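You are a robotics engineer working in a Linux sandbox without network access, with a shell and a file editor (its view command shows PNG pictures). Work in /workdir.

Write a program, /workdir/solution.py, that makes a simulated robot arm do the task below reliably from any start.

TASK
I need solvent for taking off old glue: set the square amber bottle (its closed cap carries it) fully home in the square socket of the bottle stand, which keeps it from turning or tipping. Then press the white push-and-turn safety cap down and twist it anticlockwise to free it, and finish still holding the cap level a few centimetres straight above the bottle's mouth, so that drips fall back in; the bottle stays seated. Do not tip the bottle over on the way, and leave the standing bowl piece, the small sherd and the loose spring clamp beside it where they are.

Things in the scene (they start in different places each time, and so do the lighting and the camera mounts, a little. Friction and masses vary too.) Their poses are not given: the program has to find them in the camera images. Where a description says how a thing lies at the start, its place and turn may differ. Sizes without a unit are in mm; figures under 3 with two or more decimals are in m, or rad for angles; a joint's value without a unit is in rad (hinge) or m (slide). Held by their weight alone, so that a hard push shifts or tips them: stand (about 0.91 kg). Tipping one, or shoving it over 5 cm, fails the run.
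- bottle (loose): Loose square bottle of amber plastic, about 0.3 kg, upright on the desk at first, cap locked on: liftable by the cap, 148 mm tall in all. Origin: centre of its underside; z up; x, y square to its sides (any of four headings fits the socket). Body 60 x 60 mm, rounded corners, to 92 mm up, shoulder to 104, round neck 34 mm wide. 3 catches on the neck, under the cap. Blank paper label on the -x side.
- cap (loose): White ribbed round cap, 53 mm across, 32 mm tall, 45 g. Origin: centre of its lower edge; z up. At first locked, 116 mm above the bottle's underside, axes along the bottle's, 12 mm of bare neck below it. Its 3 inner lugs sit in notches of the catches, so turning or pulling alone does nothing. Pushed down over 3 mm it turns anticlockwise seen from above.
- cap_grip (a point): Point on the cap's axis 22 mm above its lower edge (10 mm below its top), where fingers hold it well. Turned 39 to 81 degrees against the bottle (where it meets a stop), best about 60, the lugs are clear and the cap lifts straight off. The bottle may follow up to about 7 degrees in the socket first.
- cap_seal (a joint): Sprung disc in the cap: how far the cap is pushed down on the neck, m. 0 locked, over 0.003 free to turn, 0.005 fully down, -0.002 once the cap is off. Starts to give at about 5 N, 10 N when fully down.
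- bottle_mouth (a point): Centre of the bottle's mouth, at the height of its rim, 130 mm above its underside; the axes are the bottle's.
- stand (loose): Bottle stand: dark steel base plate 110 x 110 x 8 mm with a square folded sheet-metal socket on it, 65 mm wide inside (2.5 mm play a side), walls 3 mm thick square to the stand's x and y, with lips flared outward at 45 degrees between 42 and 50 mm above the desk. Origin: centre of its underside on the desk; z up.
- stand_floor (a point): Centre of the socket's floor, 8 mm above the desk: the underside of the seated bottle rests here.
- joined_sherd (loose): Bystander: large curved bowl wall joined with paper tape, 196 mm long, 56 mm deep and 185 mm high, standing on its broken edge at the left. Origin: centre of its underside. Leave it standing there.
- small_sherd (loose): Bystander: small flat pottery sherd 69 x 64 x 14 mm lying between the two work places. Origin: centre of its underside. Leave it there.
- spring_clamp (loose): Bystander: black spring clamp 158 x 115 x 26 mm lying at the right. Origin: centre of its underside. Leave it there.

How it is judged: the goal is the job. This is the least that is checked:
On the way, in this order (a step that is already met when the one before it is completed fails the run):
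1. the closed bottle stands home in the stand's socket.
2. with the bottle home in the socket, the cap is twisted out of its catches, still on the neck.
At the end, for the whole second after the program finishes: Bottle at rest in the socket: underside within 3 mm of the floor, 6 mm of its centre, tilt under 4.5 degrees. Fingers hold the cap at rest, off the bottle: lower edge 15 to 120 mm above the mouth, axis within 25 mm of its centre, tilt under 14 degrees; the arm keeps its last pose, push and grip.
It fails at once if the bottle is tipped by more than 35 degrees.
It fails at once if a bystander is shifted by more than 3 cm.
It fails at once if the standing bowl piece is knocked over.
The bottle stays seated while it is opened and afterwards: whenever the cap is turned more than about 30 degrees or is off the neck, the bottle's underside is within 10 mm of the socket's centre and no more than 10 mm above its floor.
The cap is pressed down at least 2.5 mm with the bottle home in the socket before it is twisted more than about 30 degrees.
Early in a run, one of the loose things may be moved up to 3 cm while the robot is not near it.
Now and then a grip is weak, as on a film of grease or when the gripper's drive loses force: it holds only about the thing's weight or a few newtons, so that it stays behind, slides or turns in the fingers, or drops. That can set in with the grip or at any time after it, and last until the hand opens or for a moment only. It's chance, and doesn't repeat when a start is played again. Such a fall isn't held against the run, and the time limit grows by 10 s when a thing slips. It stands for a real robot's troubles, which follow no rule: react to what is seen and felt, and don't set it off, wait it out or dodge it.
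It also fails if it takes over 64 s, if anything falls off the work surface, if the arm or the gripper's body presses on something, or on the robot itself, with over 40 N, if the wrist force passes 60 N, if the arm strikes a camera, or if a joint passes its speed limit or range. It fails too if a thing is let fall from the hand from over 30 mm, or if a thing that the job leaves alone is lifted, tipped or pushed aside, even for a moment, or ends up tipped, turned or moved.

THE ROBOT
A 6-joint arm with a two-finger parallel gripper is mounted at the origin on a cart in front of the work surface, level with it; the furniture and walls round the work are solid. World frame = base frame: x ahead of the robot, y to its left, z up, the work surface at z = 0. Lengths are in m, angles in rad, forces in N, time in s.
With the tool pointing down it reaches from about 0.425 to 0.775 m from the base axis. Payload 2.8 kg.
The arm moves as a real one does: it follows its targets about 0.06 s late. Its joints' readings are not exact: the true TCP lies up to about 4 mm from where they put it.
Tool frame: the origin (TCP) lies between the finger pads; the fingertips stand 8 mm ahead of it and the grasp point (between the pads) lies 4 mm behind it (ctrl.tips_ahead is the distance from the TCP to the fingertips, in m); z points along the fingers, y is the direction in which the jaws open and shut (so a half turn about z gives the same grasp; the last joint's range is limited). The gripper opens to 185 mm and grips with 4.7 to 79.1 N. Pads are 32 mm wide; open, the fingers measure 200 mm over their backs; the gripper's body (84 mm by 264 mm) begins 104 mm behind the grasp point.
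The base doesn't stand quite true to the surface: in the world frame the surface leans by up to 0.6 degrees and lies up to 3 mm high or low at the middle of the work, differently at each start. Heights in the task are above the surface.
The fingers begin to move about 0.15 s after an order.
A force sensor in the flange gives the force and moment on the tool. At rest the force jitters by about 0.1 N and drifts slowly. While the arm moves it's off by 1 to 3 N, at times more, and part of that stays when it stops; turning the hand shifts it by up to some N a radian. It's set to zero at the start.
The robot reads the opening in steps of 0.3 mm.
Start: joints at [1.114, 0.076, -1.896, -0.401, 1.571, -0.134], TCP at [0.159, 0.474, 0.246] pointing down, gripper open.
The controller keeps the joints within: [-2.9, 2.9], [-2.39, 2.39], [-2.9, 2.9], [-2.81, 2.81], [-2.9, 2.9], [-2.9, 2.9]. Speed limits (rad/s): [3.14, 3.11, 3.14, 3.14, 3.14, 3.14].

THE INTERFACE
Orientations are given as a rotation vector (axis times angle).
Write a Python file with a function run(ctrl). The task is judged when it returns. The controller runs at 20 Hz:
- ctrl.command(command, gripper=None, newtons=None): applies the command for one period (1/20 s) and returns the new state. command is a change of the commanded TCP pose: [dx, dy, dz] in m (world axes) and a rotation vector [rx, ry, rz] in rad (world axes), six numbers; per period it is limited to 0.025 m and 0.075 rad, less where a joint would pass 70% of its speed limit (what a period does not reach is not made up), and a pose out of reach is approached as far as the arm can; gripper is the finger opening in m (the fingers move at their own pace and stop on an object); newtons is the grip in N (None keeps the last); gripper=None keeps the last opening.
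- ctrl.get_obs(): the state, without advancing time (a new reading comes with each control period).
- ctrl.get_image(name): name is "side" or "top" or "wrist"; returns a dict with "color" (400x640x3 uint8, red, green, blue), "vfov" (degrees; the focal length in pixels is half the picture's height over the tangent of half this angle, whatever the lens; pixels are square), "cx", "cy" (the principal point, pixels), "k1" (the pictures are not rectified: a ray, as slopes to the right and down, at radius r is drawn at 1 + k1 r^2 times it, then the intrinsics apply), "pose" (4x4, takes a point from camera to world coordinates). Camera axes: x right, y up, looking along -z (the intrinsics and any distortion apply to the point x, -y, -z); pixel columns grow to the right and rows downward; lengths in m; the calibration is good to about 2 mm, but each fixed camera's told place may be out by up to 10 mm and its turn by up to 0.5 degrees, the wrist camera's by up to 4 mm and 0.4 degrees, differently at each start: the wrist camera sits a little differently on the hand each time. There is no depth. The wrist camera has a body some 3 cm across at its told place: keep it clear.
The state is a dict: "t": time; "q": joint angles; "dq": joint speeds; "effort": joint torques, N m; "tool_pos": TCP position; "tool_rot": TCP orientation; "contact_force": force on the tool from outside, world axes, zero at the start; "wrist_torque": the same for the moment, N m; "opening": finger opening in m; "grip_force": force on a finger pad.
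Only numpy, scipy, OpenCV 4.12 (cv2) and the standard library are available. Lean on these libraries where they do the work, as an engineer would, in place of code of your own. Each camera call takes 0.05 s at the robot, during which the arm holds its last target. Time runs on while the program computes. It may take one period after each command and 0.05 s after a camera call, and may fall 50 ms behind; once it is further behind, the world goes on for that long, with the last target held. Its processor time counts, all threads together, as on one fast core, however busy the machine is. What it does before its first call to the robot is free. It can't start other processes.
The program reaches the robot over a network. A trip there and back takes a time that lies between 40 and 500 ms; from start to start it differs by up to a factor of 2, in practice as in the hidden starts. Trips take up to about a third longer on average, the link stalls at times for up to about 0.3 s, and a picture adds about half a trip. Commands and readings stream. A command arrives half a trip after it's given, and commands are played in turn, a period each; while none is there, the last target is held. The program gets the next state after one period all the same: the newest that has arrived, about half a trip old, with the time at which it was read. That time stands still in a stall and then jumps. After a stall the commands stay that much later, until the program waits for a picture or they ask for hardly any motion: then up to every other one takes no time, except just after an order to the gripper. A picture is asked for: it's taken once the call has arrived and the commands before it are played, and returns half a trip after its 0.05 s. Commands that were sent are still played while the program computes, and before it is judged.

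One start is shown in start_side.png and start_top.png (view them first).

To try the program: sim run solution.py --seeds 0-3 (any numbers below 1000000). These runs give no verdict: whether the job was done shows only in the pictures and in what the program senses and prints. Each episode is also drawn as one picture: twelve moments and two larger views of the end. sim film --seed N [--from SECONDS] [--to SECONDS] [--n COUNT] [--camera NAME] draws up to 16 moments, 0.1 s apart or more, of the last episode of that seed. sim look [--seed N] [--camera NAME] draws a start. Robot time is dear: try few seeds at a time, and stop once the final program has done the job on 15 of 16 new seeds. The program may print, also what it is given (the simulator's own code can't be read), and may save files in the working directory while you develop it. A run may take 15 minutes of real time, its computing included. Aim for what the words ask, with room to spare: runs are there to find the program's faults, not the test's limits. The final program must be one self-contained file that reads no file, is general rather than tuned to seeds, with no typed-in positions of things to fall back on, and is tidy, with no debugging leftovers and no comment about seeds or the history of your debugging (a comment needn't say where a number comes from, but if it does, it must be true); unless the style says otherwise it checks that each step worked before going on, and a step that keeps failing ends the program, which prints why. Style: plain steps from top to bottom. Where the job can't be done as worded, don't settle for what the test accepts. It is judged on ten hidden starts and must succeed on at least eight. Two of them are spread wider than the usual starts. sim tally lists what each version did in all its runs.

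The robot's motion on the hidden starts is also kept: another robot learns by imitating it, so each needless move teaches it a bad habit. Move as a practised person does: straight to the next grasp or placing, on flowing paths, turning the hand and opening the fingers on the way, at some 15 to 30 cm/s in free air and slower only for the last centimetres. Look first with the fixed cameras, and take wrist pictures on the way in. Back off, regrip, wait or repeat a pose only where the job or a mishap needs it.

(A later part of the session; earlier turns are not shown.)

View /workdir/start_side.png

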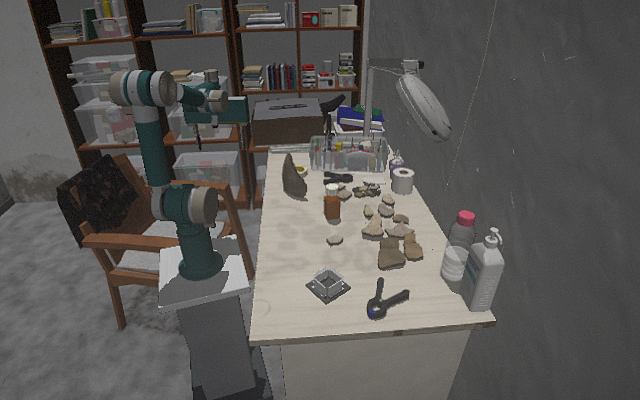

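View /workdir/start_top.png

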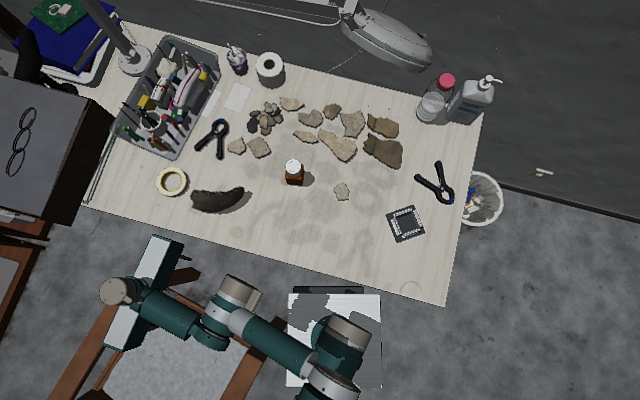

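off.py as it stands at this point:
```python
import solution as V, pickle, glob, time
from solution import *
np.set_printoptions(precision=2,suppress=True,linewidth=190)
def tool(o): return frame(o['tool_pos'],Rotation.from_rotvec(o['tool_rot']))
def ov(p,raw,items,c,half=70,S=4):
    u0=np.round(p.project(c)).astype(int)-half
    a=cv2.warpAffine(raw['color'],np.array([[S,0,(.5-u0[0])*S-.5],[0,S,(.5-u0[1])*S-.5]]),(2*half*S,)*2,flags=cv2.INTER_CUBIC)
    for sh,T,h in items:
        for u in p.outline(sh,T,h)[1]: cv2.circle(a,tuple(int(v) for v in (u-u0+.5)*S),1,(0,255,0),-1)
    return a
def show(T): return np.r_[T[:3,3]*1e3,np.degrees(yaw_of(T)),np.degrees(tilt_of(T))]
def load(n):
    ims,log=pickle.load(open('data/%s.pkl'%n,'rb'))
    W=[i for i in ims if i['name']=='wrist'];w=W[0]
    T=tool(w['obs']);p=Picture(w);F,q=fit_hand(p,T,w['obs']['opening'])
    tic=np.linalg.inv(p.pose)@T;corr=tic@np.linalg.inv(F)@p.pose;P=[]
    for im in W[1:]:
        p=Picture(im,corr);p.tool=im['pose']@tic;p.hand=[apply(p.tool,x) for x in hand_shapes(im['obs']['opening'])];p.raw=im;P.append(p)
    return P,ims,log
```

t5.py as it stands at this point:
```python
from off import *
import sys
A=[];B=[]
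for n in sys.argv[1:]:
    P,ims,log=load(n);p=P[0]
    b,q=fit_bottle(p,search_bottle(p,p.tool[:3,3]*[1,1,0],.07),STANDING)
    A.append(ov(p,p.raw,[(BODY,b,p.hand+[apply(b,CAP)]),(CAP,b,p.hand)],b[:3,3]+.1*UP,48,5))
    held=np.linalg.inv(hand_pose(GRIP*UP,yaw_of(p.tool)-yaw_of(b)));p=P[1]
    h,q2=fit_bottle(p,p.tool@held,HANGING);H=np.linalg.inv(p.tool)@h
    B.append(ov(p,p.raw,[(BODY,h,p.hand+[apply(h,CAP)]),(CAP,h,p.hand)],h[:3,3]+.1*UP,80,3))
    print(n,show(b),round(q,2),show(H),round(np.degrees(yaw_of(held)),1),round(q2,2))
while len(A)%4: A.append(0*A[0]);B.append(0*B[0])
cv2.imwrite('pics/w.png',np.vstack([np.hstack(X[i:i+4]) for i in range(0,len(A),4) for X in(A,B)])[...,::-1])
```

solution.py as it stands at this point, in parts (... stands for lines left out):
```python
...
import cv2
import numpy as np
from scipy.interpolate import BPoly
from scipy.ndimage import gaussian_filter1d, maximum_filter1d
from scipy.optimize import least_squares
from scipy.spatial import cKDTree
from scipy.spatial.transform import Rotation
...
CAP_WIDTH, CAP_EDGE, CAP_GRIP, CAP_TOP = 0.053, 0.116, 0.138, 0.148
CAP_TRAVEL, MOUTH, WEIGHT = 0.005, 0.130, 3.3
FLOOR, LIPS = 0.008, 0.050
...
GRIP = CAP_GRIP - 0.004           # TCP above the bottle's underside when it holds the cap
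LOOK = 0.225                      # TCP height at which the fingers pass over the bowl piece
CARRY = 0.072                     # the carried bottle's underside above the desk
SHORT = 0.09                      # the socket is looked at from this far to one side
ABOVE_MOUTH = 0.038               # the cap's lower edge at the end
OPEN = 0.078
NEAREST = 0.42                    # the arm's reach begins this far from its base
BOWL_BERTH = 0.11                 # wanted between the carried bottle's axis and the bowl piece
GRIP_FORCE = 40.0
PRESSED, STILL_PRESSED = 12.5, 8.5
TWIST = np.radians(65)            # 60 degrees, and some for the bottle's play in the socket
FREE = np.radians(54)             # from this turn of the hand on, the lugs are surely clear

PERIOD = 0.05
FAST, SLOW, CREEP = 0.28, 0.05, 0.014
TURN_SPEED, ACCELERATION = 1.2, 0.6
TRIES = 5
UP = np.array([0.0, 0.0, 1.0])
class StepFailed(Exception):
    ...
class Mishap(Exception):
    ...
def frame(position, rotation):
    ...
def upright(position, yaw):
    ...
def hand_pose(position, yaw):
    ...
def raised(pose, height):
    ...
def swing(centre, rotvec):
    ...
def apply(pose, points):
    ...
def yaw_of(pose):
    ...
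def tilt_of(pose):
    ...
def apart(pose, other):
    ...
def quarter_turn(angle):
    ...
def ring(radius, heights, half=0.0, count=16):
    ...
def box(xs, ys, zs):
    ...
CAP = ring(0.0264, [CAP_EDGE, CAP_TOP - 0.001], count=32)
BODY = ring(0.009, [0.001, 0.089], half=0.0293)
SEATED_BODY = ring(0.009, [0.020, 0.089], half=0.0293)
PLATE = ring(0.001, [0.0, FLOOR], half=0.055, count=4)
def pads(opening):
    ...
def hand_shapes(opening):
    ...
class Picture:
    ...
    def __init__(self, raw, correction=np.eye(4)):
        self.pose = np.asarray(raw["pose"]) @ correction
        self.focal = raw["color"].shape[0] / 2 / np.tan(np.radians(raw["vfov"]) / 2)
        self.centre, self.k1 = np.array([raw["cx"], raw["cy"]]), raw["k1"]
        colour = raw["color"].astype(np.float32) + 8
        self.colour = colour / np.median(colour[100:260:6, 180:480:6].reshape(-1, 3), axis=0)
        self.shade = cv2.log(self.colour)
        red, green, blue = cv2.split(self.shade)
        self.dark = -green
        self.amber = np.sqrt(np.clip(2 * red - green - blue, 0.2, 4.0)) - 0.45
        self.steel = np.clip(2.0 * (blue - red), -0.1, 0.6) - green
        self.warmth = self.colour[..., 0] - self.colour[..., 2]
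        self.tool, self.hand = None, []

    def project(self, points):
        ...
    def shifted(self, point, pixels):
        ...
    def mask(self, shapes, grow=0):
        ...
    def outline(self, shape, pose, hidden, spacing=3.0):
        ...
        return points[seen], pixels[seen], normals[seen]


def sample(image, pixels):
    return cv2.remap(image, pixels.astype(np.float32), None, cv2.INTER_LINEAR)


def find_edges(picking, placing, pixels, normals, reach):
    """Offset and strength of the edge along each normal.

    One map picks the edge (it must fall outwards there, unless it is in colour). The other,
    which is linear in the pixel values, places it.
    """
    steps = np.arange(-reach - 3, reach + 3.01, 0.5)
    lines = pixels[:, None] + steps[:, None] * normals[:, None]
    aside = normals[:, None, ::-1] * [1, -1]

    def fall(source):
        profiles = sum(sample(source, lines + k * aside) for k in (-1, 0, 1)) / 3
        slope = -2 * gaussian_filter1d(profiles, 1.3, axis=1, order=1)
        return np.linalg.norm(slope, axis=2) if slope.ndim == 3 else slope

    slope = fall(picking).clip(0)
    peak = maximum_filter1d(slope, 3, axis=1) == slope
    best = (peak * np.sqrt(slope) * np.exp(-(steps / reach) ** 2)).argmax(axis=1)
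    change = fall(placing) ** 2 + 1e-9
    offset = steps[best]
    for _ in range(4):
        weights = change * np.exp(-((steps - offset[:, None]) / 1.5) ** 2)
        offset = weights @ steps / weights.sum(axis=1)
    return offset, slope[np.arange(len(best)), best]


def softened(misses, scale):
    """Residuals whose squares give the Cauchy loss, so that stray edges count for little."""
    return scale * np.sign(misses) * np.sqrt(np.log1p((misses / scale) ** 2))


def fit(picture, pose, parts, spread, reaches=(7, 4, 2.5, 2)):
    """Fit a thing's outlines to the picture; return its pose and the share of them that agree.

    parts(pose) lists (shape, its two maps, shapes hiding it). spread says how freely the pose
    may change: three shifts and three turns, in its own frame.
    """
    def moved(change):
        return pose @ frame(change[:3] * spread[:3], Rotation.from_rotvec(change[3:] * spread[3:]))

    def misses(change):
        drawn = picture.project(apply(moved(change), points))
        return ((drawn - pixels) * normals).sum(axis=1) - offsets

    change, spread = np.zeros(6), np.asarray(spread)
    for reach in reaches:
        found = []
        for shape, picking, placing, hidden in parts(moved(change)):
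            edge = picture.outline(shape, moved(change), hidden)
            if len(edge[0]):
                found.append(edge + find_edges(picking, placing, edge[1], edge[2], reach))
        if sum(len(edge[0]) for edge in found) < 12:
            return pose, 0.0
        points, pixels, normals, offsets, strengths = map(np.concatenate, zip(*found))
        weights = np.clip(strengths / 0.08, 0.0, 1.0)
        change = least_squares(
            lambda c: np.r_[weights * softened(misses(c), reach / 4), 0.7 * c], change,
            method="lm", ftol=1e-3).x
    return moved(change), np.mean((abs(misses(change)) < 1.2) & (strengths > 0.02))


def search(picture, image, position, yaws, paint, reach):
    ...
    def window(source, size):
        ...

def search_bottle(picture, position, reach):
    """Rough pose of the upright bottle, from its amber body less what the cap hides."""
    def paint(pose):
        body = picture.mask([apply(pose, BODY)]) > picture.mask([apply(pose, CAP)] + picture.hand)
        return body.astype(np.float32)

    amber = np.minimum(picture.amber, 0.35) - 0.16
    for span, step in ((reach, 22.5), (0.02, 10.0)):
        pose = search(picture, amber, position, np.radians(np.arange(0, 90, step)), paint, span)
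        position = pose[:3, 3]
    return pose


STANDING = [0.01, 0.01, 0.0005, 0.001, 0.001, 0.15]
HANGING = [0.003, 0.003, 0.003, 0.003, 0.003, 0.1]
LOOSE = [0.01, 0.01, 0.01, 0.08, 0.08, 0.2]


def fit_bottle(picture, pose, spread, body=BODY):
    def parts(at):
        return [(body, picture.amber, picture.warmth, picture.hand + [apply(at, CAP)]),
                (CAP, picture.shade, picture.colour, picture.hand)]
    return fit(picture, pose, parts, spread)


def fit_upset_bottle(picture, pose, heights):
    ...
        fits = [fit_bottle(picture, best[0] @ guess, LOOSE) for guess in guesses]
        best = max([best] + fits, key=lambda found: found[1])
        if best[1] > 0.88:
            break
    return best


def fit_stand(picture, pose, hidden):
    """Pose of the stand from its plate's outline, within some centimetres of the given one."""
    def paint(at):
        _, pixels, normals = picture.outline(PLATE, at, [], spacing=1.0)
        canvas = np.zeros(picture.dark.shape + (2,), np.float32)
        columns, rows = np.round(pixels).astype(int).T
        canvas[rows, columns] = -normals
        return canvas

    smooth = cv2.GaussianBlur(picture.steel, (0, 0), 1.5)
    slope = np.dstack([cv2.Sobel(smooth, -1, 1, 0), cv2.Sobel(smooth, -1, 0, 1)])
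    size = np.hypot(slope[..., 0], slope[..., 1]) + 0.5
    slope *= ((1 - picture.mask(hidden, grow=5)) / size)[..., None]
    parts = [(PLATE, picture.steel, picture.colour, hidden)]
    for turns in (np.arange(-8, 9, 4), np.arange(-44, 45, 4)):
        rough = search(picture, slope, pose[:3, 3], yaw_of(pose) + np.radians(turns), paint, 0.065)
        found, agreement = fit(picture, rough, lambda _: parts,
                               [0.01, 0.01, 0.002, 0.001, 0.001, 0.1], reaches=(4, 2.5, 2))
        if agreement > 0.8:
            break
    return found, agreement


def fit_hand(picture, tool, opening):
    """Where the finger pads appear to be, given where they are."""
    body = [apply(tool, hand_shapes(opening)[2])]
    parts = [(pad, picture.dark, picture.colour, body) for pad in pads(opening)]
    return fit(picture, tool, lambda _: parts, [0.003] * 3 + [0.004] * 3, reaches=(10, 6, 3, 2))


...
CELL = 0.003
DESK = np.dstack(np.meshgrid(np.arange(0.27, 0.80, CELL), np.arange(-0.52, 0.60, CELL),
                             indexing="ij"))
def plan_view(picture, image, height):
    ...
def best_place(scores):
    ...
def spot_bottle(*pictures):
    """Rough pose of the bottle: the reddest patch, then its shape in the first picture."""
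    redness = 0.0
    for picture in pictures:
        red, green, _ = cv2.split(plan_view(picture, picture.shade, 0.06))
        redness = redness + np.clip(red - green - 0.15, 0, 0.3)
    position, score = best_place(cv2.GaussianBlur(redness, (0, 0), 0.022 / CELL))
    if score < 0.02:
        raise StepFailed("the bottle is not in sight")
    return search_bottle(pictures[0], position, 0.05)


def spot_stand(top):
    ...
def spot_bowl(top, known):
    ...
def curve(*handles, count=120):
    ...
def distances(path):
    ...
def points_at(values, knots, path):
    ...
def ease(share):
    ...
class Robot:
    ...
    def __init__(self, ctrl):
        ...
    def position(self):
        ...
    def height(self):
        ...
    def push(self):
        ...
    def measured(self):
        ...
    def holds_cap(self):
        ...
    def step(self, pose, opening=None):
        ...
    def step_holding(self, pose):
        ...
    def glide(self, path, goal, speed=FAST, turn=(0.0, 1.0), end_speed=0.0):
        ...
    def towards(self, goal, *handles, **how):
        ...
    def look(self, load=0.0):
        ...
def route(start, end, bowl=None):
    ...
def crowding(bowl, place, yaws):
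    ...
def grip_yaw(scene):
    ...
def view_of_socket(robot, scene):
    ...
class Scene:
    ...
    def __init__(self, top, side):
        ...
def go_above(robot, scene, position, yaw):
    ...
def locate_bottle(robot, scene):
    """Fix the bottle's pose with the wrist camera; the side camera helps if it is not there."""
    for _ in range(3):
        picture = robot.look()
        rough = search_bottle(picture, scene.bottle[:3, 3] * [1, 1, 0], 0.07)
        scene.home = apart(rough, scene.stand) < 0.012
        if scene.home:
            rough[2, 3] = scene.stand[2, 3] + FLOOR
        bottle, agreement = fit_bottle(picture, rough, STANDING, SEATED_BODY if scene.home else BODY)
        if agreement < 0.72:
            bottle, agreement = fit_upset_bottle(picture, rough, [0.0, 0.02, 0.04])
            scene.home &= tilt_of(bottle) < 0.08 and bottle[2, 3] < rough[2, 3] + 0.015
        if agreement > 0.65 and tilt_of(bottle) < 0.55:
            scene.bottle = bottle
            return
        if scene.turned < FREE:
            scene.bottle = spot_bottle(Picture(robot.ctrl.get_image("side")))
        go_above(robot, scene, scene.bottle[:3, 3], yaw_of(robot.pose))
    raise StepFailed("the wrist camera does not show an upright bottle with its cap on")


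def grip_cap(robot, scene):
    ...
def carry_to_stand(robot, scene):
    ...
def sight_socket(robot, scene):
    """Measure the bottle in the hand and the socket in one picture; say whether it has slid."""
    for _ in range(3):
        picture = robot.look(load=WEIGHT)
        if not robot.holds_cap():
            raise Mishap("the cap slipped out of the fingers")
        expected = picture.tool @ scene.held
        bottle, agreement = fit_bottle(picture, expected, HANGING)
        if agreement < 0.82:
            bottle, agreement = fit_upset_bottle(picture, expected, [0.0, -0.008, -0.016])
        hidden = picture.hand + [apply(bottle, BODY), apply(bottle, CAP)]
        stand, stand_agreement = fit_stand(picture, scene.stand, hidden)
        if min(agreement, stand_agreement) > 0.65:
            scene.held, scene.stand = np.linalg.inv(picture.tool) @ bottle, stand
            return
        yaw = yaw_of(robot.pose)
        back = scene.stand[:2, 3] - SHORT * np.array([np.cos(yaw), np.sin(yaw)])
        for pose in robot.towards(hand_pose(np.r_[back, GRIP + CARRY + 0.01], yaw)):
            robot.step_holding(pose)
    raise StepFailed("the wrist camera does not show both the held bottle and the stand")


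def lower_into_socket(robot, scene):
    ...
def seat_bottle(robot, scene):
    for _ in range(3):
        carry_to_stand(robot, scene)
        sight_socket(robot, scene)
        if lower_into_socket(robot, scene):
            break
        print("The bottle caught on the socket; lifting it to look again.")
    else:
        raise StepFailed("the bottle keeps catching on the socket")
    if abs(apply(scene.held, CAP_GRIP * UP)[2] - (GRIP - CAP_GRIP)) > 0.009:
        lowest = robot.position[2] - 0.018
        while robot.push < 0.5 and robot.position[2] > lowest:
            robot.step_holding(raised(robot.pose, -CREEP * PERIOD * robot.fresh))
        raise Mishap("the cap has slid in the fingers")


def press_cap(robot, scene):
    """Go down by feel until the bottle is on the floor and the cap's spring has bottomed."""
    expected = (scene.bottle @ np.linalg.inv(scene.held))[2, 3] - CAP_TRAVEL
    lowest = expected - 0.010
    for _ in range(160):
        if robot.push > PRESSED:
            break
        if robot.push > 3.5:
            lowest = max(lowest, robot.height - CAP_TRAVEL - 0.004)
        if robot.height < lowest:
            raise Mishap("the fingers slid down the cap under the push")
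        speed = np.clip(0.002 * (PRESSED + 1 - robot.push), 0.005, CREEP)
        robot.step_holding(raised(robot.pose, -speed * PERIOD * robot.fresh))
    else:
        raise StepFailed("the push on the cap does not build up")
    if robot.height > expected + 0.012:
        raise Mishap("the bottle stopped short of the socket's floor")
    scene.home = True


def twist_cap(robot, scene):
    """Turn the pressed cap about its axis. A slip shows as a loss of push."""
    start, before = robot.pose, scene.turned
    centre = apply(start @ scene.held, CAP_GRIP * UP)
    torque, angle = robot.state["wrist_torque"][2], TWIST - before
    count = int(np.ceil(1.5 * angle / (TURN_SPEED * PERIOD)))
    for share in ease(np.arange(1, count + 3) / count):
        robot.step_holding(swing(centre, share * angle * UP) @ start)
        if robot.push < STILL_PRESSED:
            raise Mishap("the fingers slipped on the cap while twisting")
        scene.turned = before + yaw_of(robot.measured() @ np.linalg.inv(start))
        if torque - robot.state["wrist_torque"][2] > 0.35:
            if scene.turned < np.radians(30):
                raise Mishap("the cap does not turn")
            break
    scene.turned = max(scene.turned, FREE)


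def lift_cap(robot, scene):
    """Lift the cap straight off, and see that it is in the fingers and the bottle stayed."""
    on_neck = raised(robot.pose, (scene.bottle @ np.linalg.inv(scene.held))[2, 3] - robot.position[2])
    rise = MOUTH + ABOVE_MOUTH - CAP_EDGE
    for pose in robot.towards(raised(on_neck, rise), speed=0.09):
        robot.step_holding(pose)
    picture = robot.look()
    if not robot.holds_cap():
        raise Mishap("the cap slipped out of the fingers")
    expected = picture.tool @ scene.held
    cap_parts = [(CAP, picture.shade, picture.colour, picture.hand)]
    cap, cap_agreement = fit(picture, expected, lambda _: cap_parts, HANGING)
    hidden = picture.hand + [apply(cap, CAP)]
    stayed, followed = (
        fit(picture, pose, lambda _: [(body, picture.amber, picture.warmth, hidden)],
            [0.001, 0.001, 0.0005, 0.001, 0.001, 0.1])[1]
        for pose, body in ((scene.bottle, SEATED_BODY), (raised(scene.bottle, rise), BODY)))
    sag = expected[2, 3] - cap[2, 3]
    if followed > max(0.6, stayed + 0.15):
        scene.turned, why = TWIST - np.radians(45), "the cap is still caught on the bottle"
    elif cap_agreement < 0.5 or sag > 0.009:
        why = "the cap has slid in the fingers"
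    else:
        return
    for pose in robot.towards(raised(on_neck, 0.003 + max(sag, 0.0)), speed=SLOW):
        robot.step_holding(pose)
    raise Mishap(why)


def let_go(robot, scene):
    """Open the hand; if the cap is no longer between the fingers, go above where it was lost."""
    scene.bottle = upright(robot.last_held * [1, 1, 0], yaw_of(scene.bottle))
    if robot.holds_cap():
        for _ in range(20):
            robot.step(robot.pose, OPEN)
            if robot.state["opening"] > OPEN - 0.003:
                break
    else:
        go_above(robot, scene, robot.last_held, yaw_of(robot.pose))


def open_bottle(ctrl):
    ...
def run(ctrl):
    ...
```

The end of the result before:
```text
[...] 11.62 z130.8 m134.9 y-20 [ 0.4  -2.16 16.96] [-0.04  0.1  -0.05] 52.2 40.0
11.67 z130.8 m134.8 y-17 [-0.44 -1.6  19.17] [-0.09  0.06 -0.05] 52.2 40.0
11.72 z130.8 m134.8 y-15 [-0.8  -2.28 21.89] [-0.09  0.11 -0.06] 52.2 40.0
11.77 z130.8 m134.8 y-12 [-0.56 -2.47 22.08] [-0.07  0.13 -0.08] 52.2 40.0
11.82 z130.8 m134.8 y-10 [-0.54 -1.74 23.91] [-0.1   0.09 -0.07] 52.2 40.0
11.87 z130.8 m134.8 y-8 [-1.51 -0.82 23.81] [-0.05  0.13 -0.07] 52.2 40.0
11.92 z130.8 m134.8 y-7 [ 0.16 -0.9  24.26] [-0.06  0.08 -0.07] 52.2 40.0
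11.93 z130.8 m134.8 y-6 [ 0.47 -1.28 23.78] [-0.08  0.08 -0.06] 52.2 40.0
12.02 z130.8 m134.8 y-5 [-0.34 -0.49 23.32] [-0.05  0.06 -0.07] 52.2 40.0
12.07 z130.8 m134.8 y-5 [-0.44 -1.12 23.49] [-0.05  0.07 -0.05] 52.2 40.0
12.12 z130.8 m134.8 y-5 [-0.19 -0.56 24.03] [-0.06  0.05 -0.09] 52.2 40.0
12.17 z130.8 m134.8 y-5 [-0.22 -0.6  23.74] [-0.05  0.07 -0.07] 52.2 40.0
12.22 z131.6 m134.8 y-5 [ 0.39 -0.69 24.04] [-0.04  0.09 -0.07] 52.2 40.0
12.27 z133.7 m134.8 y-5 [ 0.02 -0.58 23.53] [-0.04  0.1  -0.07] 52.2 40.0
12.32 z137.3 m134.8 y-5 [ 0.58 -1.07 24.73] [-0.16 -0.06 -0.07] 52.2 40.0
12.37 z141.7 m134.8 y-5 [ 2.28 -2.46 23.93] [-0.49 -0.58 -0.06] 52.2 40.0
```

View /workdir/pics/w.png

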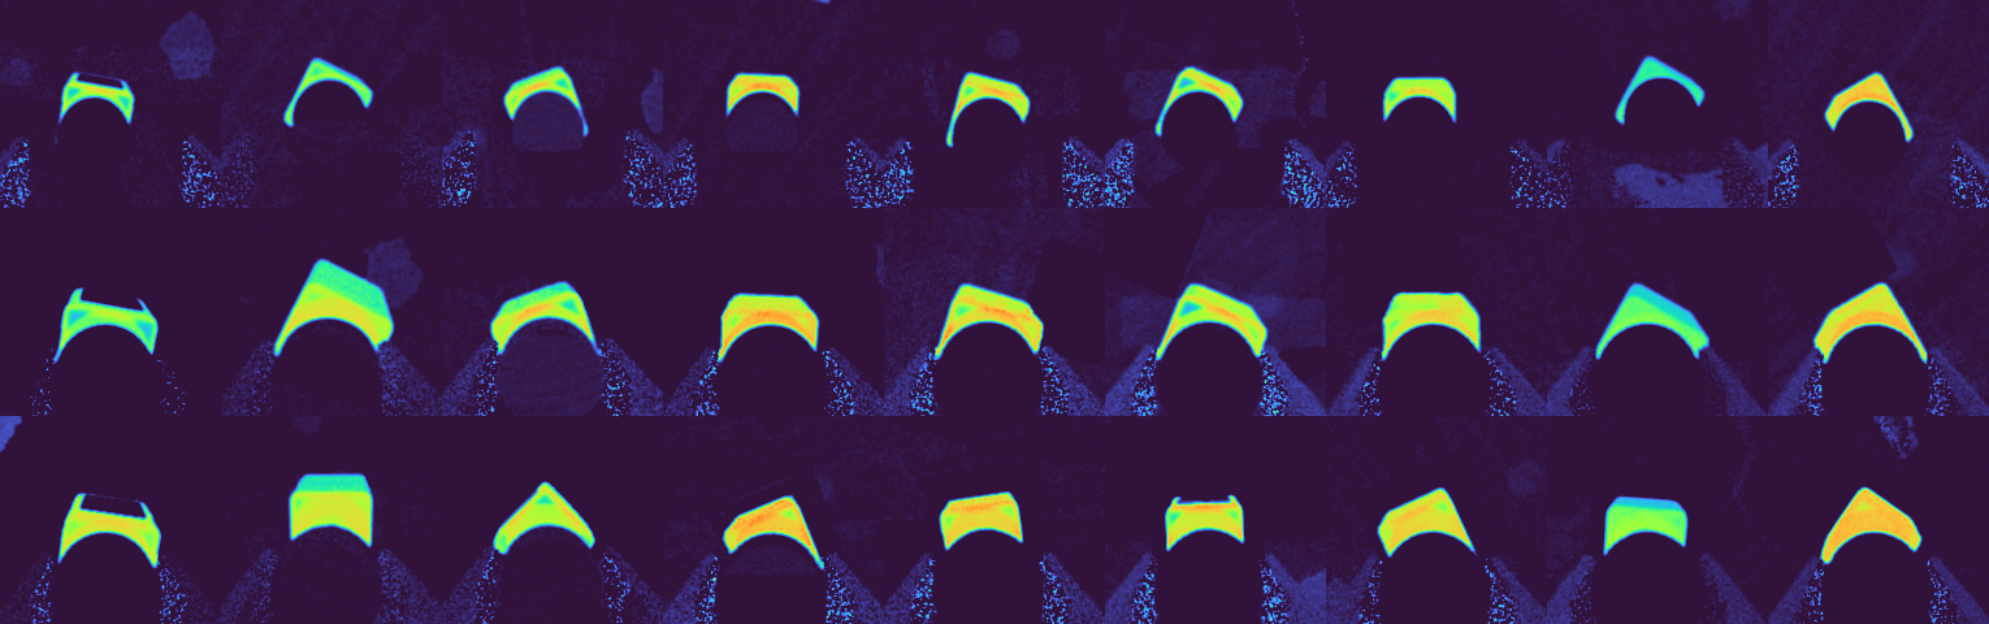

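```bash
cd /workdir; python3 - <<'E'
s=open('solution.py').read()
def rep(a,b):
    global s
    assert a in s,a
    s=s.replace(a,b)
rep('''        colour = raw["color"].astype(np.float32) + 8''','''        colour = raw["color"].astype(np.float32) + 12''')
rep('''        self.amber = np.sqrt(np.clip(2 * red - green - blue, 0.2, 4.0)) - 0.45
''','''        self.amber = cv2.GaussianBlur(red - green, (0, 0), 0.7)
''')
rep('''        self.warmth = self.colour[..., 0] - self.colour[..., 2]
''','''        self.tint = np.dstack([self.shade, 6 * self.amber.clip(0.1, 0.4)])
''')
rep('''def find_edges(picking, placing, pixels, normals, reach):
    """Offset and strength of the edge along each normal.

    One map picks the edge (it must fall outwards there, unless it is in colour). The other,
    which is linear in the pixel values, places it.
    """''','''def find_edges(picture, image, pixels, normals, reach):
    """Offset and strength of the edge along each normal.

    The map picks the edge (if it has one channel, it must fall outwards there). The plain
    colours then place it to a fraction of a pixel.
    """''')
rep("fall(picking)","fall(image)");rep("fall(placing)","fall(picture.colour)")
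rep("    return offset, slope[np","    return offset.clip(steps[best] - 1, steps[best] + 1), slope[np")
rep("shape, picking, placing, hidden","shape, image, hidden");rep("find_edges(picking, placing,","find_edges(picture, image,")
rep("its two maps","map of its edges")
rep("picture.steel, picture.colour,","picture.steel,");rep("picture.dark, picture.colour,","picture.dark,")
rep("np.minimum(picture.amber, 0.35) - 0.16","picture.amber.clip(0.08, 0.25) - 0.16")
a=s.index("def fit_bottle");b=s.index("def fit_stand")
s=s[:a]+'''def silhouette(picture, pose):
    """The convex hull of the amber pixels near a pose, which spans the label too."""
    near = picture.mask([apply(pose, BODY)], grow=20) > picture.mask(picture.hand, grow=4)
    amber = picture.amber * near
    level = max(0.15, 0.3 * np.percentile(amber[near], 97)) if near.any() else 1.0
    _, labels, stats, _ = cv2.connectedComponentsWithStats((amber > level).astype(np.uint8))
    patches = [k for k in np.flatnonzero(stats[:, cv2.CC_STAT_AREA] > 25)
               if k and amber[labels == k].max() > 1.5 * level]
    hull = np.zeros_like(amber)
    if patches:
        pixels = cv2.findNonZero(np.isin(labels, patches).astype(np.uint8))
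        cv2.fillConvexPoly(hull, cv2.convexHull(pixels), 1.0)
    return hull


def fit_bottle(picture, pose, spread, heights, body=BODY):
    """Fit the capped bottle. If it is not as expected, allow that it slid, turned or swung."""
    hull = silhouette(picture, pose)

    def parts(at):
        return [(body, hull, picture.hand + [apply(at, CAP)]), (CAP, picture.tint, picture.hand)]

    slides = [upright(height * UP, 0.0) for height in heights]
    turns = [upright(0 * UP, yaw) for yaw in np.radians([-30, -15, 15, 30, 45])]
    swings = [swing(CAP_GRIP * UP, 0.17 * axis) for axis in np.r_[np.eye(3)[:2], -np.eye(3)[:2]]]
    plain = best = fit(picture, pose, parts, spread)
    for guesses in (slides, turns, swings, turns):
        if best[1] > 0.84:
            break
        start = pose if guesses is slides else best[0]
        fits = [fit(picture, start @ guess, parts, LOOSE) for guess in guesses]
        best = max([best] + fits, key=lambda found: found[1])
    return best if best[1] > plain[1] + 0.1 else plain


'''+s[b:]
rep('''        bottle, agreement = fit_bottle(picture, rough, STANDING, SEATED_BODY if scene.home else BODY)
        if agreement < 0.72:
            bottle, agreement = fit_upset_bottle(picture, rough, [0.0, 0.02, 0.04])
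            scene.home &= tilt_of(bottle) < 0.08 and bottle[2, 3] < rough[2, 3] + 0.015
''','''        bottle, agreement = fit_bottle(picture, rough, STANDING, [0.0, 0.02, 0.04],
                                       SEATED_BODY if scene.home else BODY)
        scene.home &= tilt_of(bottle) < 0.08 and bottle[2, 3] < rough[2, 3] + 0.015
''')
rep('''        bottle, agreement = fit_bottle(picture, expected, HANGING)
        if agreement < 0.82:
            bottle, agreement = fit_upset_bottle(picture, expected, [0.0, -0.008, -0.016])
''','''        bottle, agreement = fit_bottle(picture, expected, HANGING, [0.0, -0.008, -0.016])
''')
rep("(CAP, picture.shade, picture.colour, picture.hand)","(CAP, picture.tint, picture.hand)")
rep("(body, picture.amber, picture.warmth, hidden)","(body, silhouette(picture, pose), hidden)")
rep('''        red, green, _ = cv2.split(plan_view(picture, picture.shade, 0.06))
        redness = redness + np.clip(red - green - 0.15, 0, 0.3)
''','''        redness = redness + np.clip(plan_view(picture, picture.amber, 0.06) - 0.14, 0, 0.25)
''')
open('solution.py','w').write(s)
E
cat > t5.py <<'E'
from off import *
import sys
A=[];B=[]
F=V.fit;Q=[]
def ff(*a,**k):
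    r=F(*a,**k);Q.append(round(float(r[1]),2));return r
V.fit=ff
for n in sys.argv[1:]:
    P,ims,log=load(n);p=P[0];Q.clear()
    r=search_bottle(p,p.tool[:3,3]*[1,1,0],.07)
    b,q=fit_bottle(p,r,STANDING,[0,.02,.04]);q1=Q[:3];Q.clear()
    bf,_=fit_bottle(p,r,[.01,.01,.01,.001,.001,.15],[0]);Q.clear()
    A.append(ov(p,p.raw,[(BODY,b,p.hand+[apply(b,CAP)]),(CAP,b,p.hand)],b[:3,3]+.1*UP,48,5))
    held=np.linalg.inv(hand_pose(GRIP*UP,yaw_of(p.tool)-yaw_of(b)));p=P[1]
    h,q2=fit_bottle(p,p.tool@held,HANGING,[0,-.008,-.016]);H=np.linalg.inv(p.tool)@h
    gz=min(l[0][2] for l in log[:P[1].raw['k']])
    B.append(ov(p,p.raw,[(BODY,h,p.hand+[apply(h,CAP)]),(CAP,h,p.hand)],h[:3,3]+.1*UP,80,3))
    print(n,show(b),q1,show(H),round(np.degrees(yaw_of(held)),1),Q[:3],'z free %.1f  z from hand %.1f'%(bf[2,3]*1e3,(gz-H[2,3])*1e3+.7))
while len(A)%5: A.append(0*A[0]);B.append(0*B[0])
cv2.imwrite('pics/w.png',np.vstack([np.hstack(X[i:i+5]) for i in range(0,len(A),5) for X in(A,B)])[...,::-1])
E
python3 t5.py r17647410748 r17658432384 r17645510187 r17651377237 r17685801752 r17699733298 r17283384276 r17286494363 r17288389194
```

View /workdir/pics/w.png

```text
r17647410748 [487.04 117.51  -0.45  60.16   0.02] [0.87] [ -2.99  -0.35 138.21 -80.03   0.18] -80.2 [0.89] z free -4.0  z from hand -3.9
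r17658432384 [ 424.7  -211.6     0.12   83.57    0.01] [0.89] [ 17.41   8.41 125.29 -62.49   8.39] -63.6 [0.69, 0.89, 0.52] z free 0.9  z from hand 2.7
r17645510187 [559.91  90.37  -0.16   0.9    0.02] [0.8, 0.9, 0.83] [ -1.91  -0.21 136.   -19.36   0.15] -21.0 [0.93] z free -6.7  z from hand -1.6
r17651377237 [ 484.4  -206.93   -4.95   17.59    1.05] [0.82, 0.9, 0.92] [ -1.56  -0.28 133.45   0.46   0.25] 2.3 [0.85] z free -8.4  z from hand 0.9
r17685801752 [493.81 219.     0.12  55.89   0.01] [0.95] [  0.15  -0.56 134.19 -74.3    0.17] -76.0 [0.92] z free 2.1  z from hand 0.4
r17699733298 [ 451.96 -302.9    -0.12   -3.34    0.02] [0.95] [ -0.08   0.18 139.18  22.35   0.22] 23.3 [0.88] z free -0.7  z from hand -4.7
r17283384276 [ 485.59 -244.99   -0.37   19.96    0.03] [0.92] [  0.41  -0.08 134.13  -0.94   0.11] -0.0 [0.95] z free -2.5  z from hand -0.5
r17286494363 [510.28 292.93  -0.48  30.62   0.03] [0.95] [ -0.07   0.4  132.73 -60.6    0.08] -60.7 [0.98] z free -7.2  z from hand -3.5
r17288389194 [ 396.41 -250.17   -0.54   49.61    0.03] [0.93] [ -0.14  -0.33 137.16 -30.43   0.05] -29.7 [0.99] z free -2.9  z from hand -4.1
```

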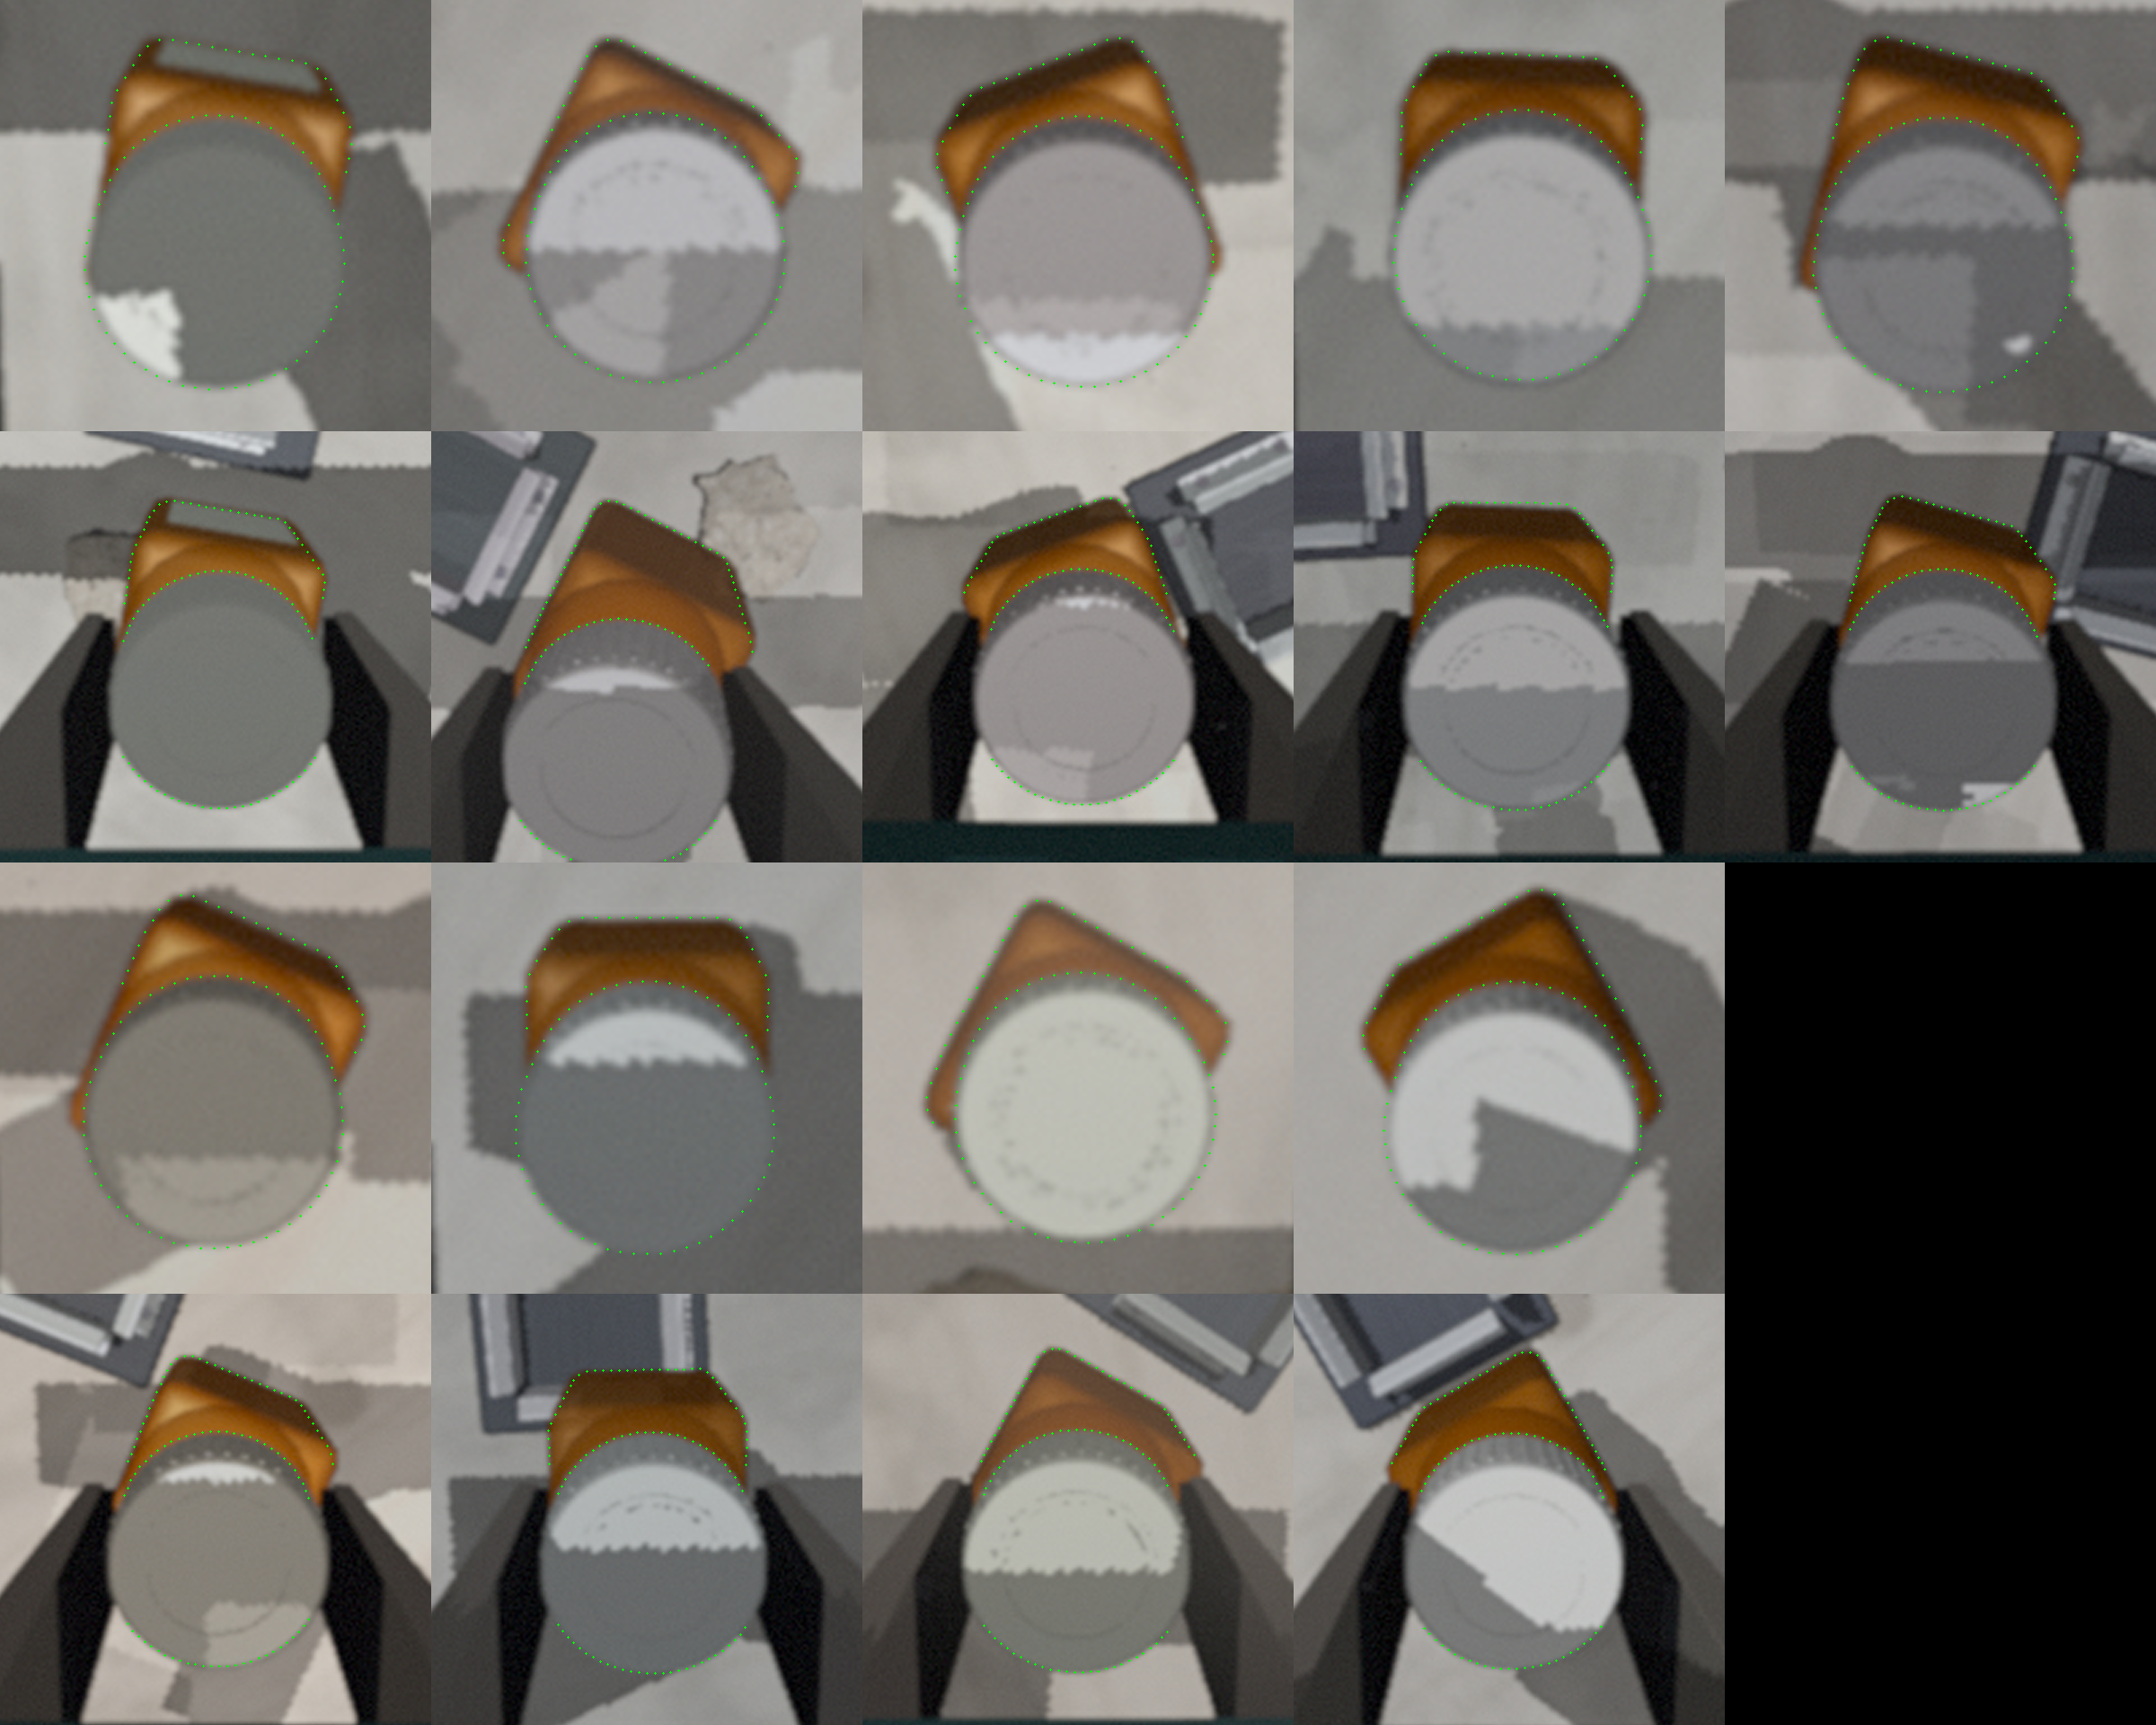

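```bash
cd /workdir; python3 - <<'E'
s=open('solution.py').read()
def rep(a,b):
    global s
    assert a in s,a
    s=s.replace(a,b)
rep('''    """Fit the capped bottle. If it is not as expected, allow that it slid, turned or swung."""''',
'''    """Fit the capped bottle.

    If it is not as expected, and heights are given by which it may be out, allow for that and
    for it having turned or swung.
    """''')
rep("        if best[1] > 0.84:","        if best[1] > 0.82 or not heights:")
rep('''        bottle, agreement = fit_bottle(picture, rough, STANDING, [0.0, 0.02, 0.04],
                                       SEATED_BODY if scene.home else BODY)
''','''        heights = [] if scene.held is None else [0.0, 0.02, 0.04]
        body = SEATED_BODY if scene.home else BODY
        bottle, agreement = fit_bottle(picture, rough, STANDING, heights, body)
''')
rep("if agreement > 0.65 and tilt_of(bottle) < 0.55","if agreement > 0.55 and tilt_of(bottle) < 0.55")
rep("if min(agreement, stand_agreement) > 0.65","if min(agreement, stand_agreement) > 0.6")
rep("PRESSED, STILL_PRESSED = 12.5, 8.5","PRESSED, STILL_PRESSED = 12.5, 8.5   # the spring bottoms at 10 N and frees the lugs at 8 N")
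rep('''    if abs(apply(scene.held, CAP_GRIP * UP)[2] - (GRIP - CAP_GRIP)) > 0.009:
''','''    slid = apply(scene.held, CAP_GRIP * UP)[2] - (GRIP - CAP_GRIP)
    if abs(slid) > 0.009 or tilt_of(scene.held) > 0.07:
''')
rep('''    scene.home = True

''','''    scene.bottle = raised(scene.bottle, robot.height - expected)
    scene.stand[2, 3] = scene.bottle[2, 3] - FLOOR
    scene.home = True

''')
rep('''    for share in ease(np.arange(1, count + 3) / count):
        robot.step_holding(swing(centre, share * angle * UP) @ start)
''','''    relief = 0.0
    for share in ease(np.arange(1, count + 3) / count):
        excess = np.clip(robot.push - PRESSED - 3.0, -3.0, 6.0) * robot.fresh
        relief = np.clip(relief + 0.0005 * excess * PERIOD, -0.001, 0.002)
        robot.step_holding(raised(swing(centre, share * angle * UP) @ start, relief))
''')
a=s.index("def lift_cap");b=s.index("def let_go")
s=s[:a]+'''def lift_cap(robot, scene):
    """Lift the cap straight off, and see that it is in the fingers and the bottle stayed."""
    on_neck = robot.pose.copy()
    on_neck[2, 3] = (scene.bottle @ np.linalg.inv(scene.held))[2, 3]
    rise = MOUTH + ABOVE_MOUTH - CAP_EDGE
    for pose in robot.towards(raised(on_neck, rise), speed=0.09):
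        robot.step_holding(pose)
    picture = robot.look()
    if not robot.holds_cap():
        raise Mishap("the cap slipped out of the fingers")
    expected = picture.tool @ scene.held
    cap, agreement = fit(picture, expected, lambda _: [(CAP, picture.tint, picture.hand)], HANGING)
    sag = expected[2, 3] - cap[2, 3]
    if bottle_rose(picture, scene.bottle, cap, rise):
        scene.turned, why = np.radians(15), "the cap is still caught on the bottle"
    elif agreement < 0.45 or sag > 0.006 or robot.state["grip_force"] < GRIP_FORCE / 2:
        why = "the fingers are losing the cap"
    else:
        return
    for pose in robot.towards(raised(on_neck, 0.003 + max(sag, 0.0)), speed=SLOW):
        robot.step_holding(pose)
    raise Mishap(why)


'''+s[b:]
rep('''def fit_stand(''','''def bottle_rose(picture, seated, cap, rise):
    """Whether the amber silhouette suits a bottle lifted with its cap better than a seated one."""
    hull = silhouette(picture, seated) > 0
    visible = picture.mask(picture.hand + [apply(cap, CAP)], grow=4) == 0
    stayed, rose = (np.count_nonzero((picture.mask([shape]) != hull) & visible) for shape in
                    (apply(seated, SEATED_BODY), apply(raised(seated, rise), BODY)))
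    return rose < 0.7 * stayed


def fit_stand(''')
open('solution.py','w').write(s)
d=open('part_dev.py').read()
d=d.replace("_run=run\n",'''_br=bottle_rose
def bottle_rose(picture, seated, cap, rise):
    hull = silhouette(picture, seated) > 0
    visible = picture.mask(picture.hand + [apply(cap, CAP)], grow=4) == 0
    _fits.append([int(np.count_nonzero((picture.mask([shape]) != hull) & visible)) for shape in (apply(seated, SEATED_BODY), apply(raised(seated, rise), BODY))])
    return _br(picture, seated, cap, rise)
_ls=lower_into_socket
def lower_into_socket(robot,scene):
    n=len(robot.forces)
    try: return _ls(robot,scene)
    finally: _fits.append('insert push max %.1f'%(max(robot.forces[n:])-robot.zero))
_run=run
''')
open('part_dev.py','w').write(d)
E
cat solution.py part_dev.py > dev.py; sim run dev.py --seeds 3,4,6,9,10,11,12,13
```

```text
seed 3: ran (13.31 s, 0.38 s of it while the program computed)
  peaks (forces smoothed over 0.04 s; joint_speed as a share of its limit): {'wrist_N': 20.88, 'joint_speed': 0.37}
  printed:
    3.0 locate_bottle ([487.1, 117.6, -0.4, 59.3, 0.0], np.False_, 'bowl 179') ['hand 0.99 dz2.3', 'bottle 0.89 dz-0.4'] 2
    6.0 sight_socket ([-3.0, -0.5, 138.2, -79.6, 0.3], [-2.6, -0.1, 0.2], [499.9, -114.6, -6.1, 5.3, 0.0], 'bowl 411') ['bottle 0.91 dz-4.2', 'stand 1.00 dz-6.1'] 2
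    9.0 press_cap err -0.0 ['insert push max -1.5'] 1
    10.5 twist_cap turn 65 push 13.0..17.6 [] 0
    11.5 lift_cap  ['lift_cap 0.97 dz-0.4', [66, 337]] 2
    Done: the bottle is seated and the cap is held above its mouth.
    log r17884964750 t 11.65
seed 4: ran (14.59 s, 0.3 s of it while the program computed)
  peaks (forces smoothed over 0.04 s; joint_speed as a share of its limit): {'wrist_N': 17.63, 'joint_speed': 0.37}
  printed:
    4.0 locate_bottle ([424.7, -211.6, 0.1, 83.5, 0.0], np.False_, 'bowl 532') ['hand 0.94 dz-2.3', 'bottle 0.89 dz0.1'] 2
    7.1 sight_socket ([-0.3, -0.4, 135.0, -63.0, 0.1], [-0.2, -0.3, -3.0], [535.2, 102.0, -0.8, 66.6, 0.0], 'bowl 209') ['bottle 0.96 dz-1.0', 'stand 1.00 dz-0.8'] 2
    10.3 press_cap err -0.0 ['insert push max -1.7'] 1
    11.8 twist_cap turn 65 push 13.3..16.6 [] 0
    12.9 lift_cap  ['lift_cap 0.91 dz2.0', [83, 348]] 2
    Done: the bottle is seated and the cap is held above its mouth.
    log r17886339076 t 12.8833
seed 6: ran (15.0 s, 0.35 s of it while the program computed)
  peaks (forces smoothed over 0.04 s; joint_speed as a share of its limit): {'wrist_N': 17.87, 'joint_speed': 0.42}
  printed:
    4.2 locate_bottle ([487.4, -208.4, -0.5, 21.5, 0.0], np.False_, 'bowl 520') ['hand 0.99 dz3.6', 'bottle 0.78 dz-0.5'] 2
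    7.5 sight_socket ([-1.4, -0.3, 133.8, 0.4, 0.2], [-0.9, -0.2, -4.2], [494.7, 167.3, -1.8, 83.5, 0.0], 'bowl 145') ['bottle 0.80 dz0.2', 'bottle 0.85 dz1.2', 'bottle 0.86 dz9.2', 'bottle 0.82 dz17.0', 'stand 1.00 dz-1.8'] 5
    10.6 press_cap err -0.0 ['insert push max 2.7'] 1
    12.1 twist_cap turn 64 push 13.5..16.2 [] 0
    13.2 lift_cap  ['lift_cap 0.98 dz0.5', [60, 236]] 2
    Done: the bottle is seated and the cap is held above its mouth.
    log r17887125382 t 13.1917
seed 9: ran (13.42 s, 0.38 s of it while the program computed)
  peaks (forces smoothed over 0.04 s; joint_speed as a share of its limit): {'wrist_N': 33.05, 'joint_speed': 0.37}
  printed:
    3.2 locate_bottle ([419.2, 121.9, -0.4, 21.0, 0.0], np.False_, 'bowl 247') ['hand 0.94 dz1.8', 'bottle 0.71 dz-0.4'] 2
    5.9 sight_socket ([-2.8, 0.4, 137.2, -38.1, 0.3], [-2.2, 0.1, -0.8], [516.3, -79.5, -3.1, 16.5, 0.0], 'bowl 442') ['bottle 0.95 dz-3.3', 'stand 1.00 dz-3.1'] 2
    9.0 press_cap err -0.0 ['insert push max -0.8'] 1
    10.5 twist_cap turn 64 push 13.8..33.7 [] 0
    11.6 lift_cap  ['lift_cap 0.91 dz0.4', [170, 197]] 2
    Done: the bottle is seated and the cap is held above its mouth.
    log r17894699035 t 11.6167
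seed 10: ran (15.72 s, 0.74 s of it while the program computed)
  peaks (forces smoothed over 0.04 s; joint_speed as a share of its limit): {'wrist_N': 26.43, 'joint_speed': 0.37}
  printed:
    4.7 locate_bottle ([525.3, -326.5, -0.4, 53.2, 0.0], np.False_, 'bowl 661') ['hand 0.83 dz-1.4', 'bottle 0.96 dz-0.4'] 2
    8.0 sight_socket ([-1.3, -0.7, 136.7, -32.5, 0.3], [-0.7, -0.7, -1.3], [447.1, 36.1, -1.6, 69.5, 0.0], 'bowl 297') ['bottle 0.95 dz-2.7', 'stand 0.99 dz-1.6'] 2
    11.1 press_cap err -0.0 ['insert push max -1.9'] 1
    12.7 twist_cap turn 64 push 18.9..26.3 [] 0
    13.8 lift_cap  ['lift_cap 0.95 dz0.1', [98, 243]] 2
    Done: the bottle is seated and the cap is held above its mouth.
    log r17917645933 t 13.8583
seed 11: ran (15.22 s, 0.27 s of it while the program computed)
  peaks (forces smoothed over 0.04 s; joint_speed as a share of its limit): {'wrist_N': 16.92, 'joint_speed': 0.47}
  printed:
    4.1 locate_bottle ([373.7, -193.6, -0.6, 7.6, 0.0], np.False_, 'bowl 493') ['hand 0.98 dz-0.8', 'bottle 0.84 dz-0.6'] 2
    7.6 sight_socket ([-0.7, -0.2, 139.8, 13.5, 0.2], [-0.2, -0.1, 1.8], [530.0, 249.8, -3.8, 63.5, 0.0], 'bowl 97') ['bottle 0.98 dz-5.8', 'stand 0.90 dz-3.8'] 2
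    10.8 press_cap err -0.0 ['insert push max -0.9'] 1
    12.4 twist_cap turn 64 push 14.7..16.9 [] 0
    13.4 lift_cap  ['lift_cap 0.98 dz-3.5', [70, 399]] 2
    Done: the bottle is seated and the cap is held above its mouth.
    log r17933334901 t 13.425
seed 12: ran (13.94 s, 0.37 s of it while the program computed)
  peaks (forces smoothed over 0.04 s; joint_speed as a share of its limit): {'wrist_N': 23.9, 'joint_speed': 0.37}
  printed:
    2.5 locate_bottle ([386.1, 296.8, -0.5, 3.8, 0.0], np.False_, 'bowl 85') ['hand 0.99 dz3.2', 'bottle 0.92 dz-0.5'] 2
    6.6 sight_socket ([-2.1, 0.4, 135.5, 16.5, 0.1], [-2.1, 0.1, -2.5], [520.2, -294.8, -1.3, 72.2, 0.0], 'bowl 628') ['bottle 0.91 dz-1.5', 'stand 1.00 dz-1.3'] 2
    9.5 press_cap err -0.0 ['insert push max -0.8'] 1
    11.1 twist_cap turn 64 push 14.5..23.6 [] 0
    12.1 lift_cap  ['lift_cap 0.93 dz-0.5', [138, 386]] 2
    Done: the bottle is seated and the cap is held above its mouth.
    log r17923991629 t 12.1417
seed 13: ran (17.37 s, 0.72 s of it while the program computed)
  peaks (forces smoothed over 0.04 s; joint_speed as a share of its limit): {'wrist_N': 21.41, 'joint_speed': 0.37}
  printed:
    3.5 locate_bottle ([528.6, 268.7, -0.3, 28.4, 0.0], np.False_, 'bowl 70') ['hand 0.97 dz2.5', 'bottle 0.98 dz-0.3'] 2
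    At 5.2 s the cap slipped out of the fingers; gripping again.
    6.1 locate_bottle ([526.5, 267.3, -0.1, 28.5, 0.0], np.False_, 'bowl 70') ['bottle 0.93 dz-0.1'] 1
    9.8 sight_socket ([-1.3, 0.9, 136.4, -69.3, 0.3], [-1.1, 0.3, -1.6], [444.6, -289.7, -3.1, 77.0, 0.0], 'bowl 627') ['bottle 0.88 dz-2.4', 'stand 1.00 dz-3.1'] 2
    13.1 press_cap err -0.0 ['insert push max -1.4'] 1
    14.6 twist_cap turn 65 push 12.6..22.8 [] 0
    15.7 lift_cap  ['lift_cap 0.89 dz-0.7', [53, 401]] 2
    Done: the bottle is seated and the cap is held above its mouth.
    log r17952177031 t 15.675
seed 3 drawn, picture: /workdir/pics/film_29_3.png
seed 4 drawn, picture: /workdir/pics/film_29_4.png
seed 6 drawn, picture: /workdir/pics/film_29_6.png
seed 9 drawn, picture: /workdir/pics/film_29_9.png
seed 10 drawn, picture: /workdir/pics/film_29_10.png
seed 11 drawn, picture: /workdir/pics/film_29_11.png
seed 12 drawn, picture: /workdir/pics/film_29_12.png
seed 13 drawn, picture: /workdir/pics/film_29_13.png
8 run
```

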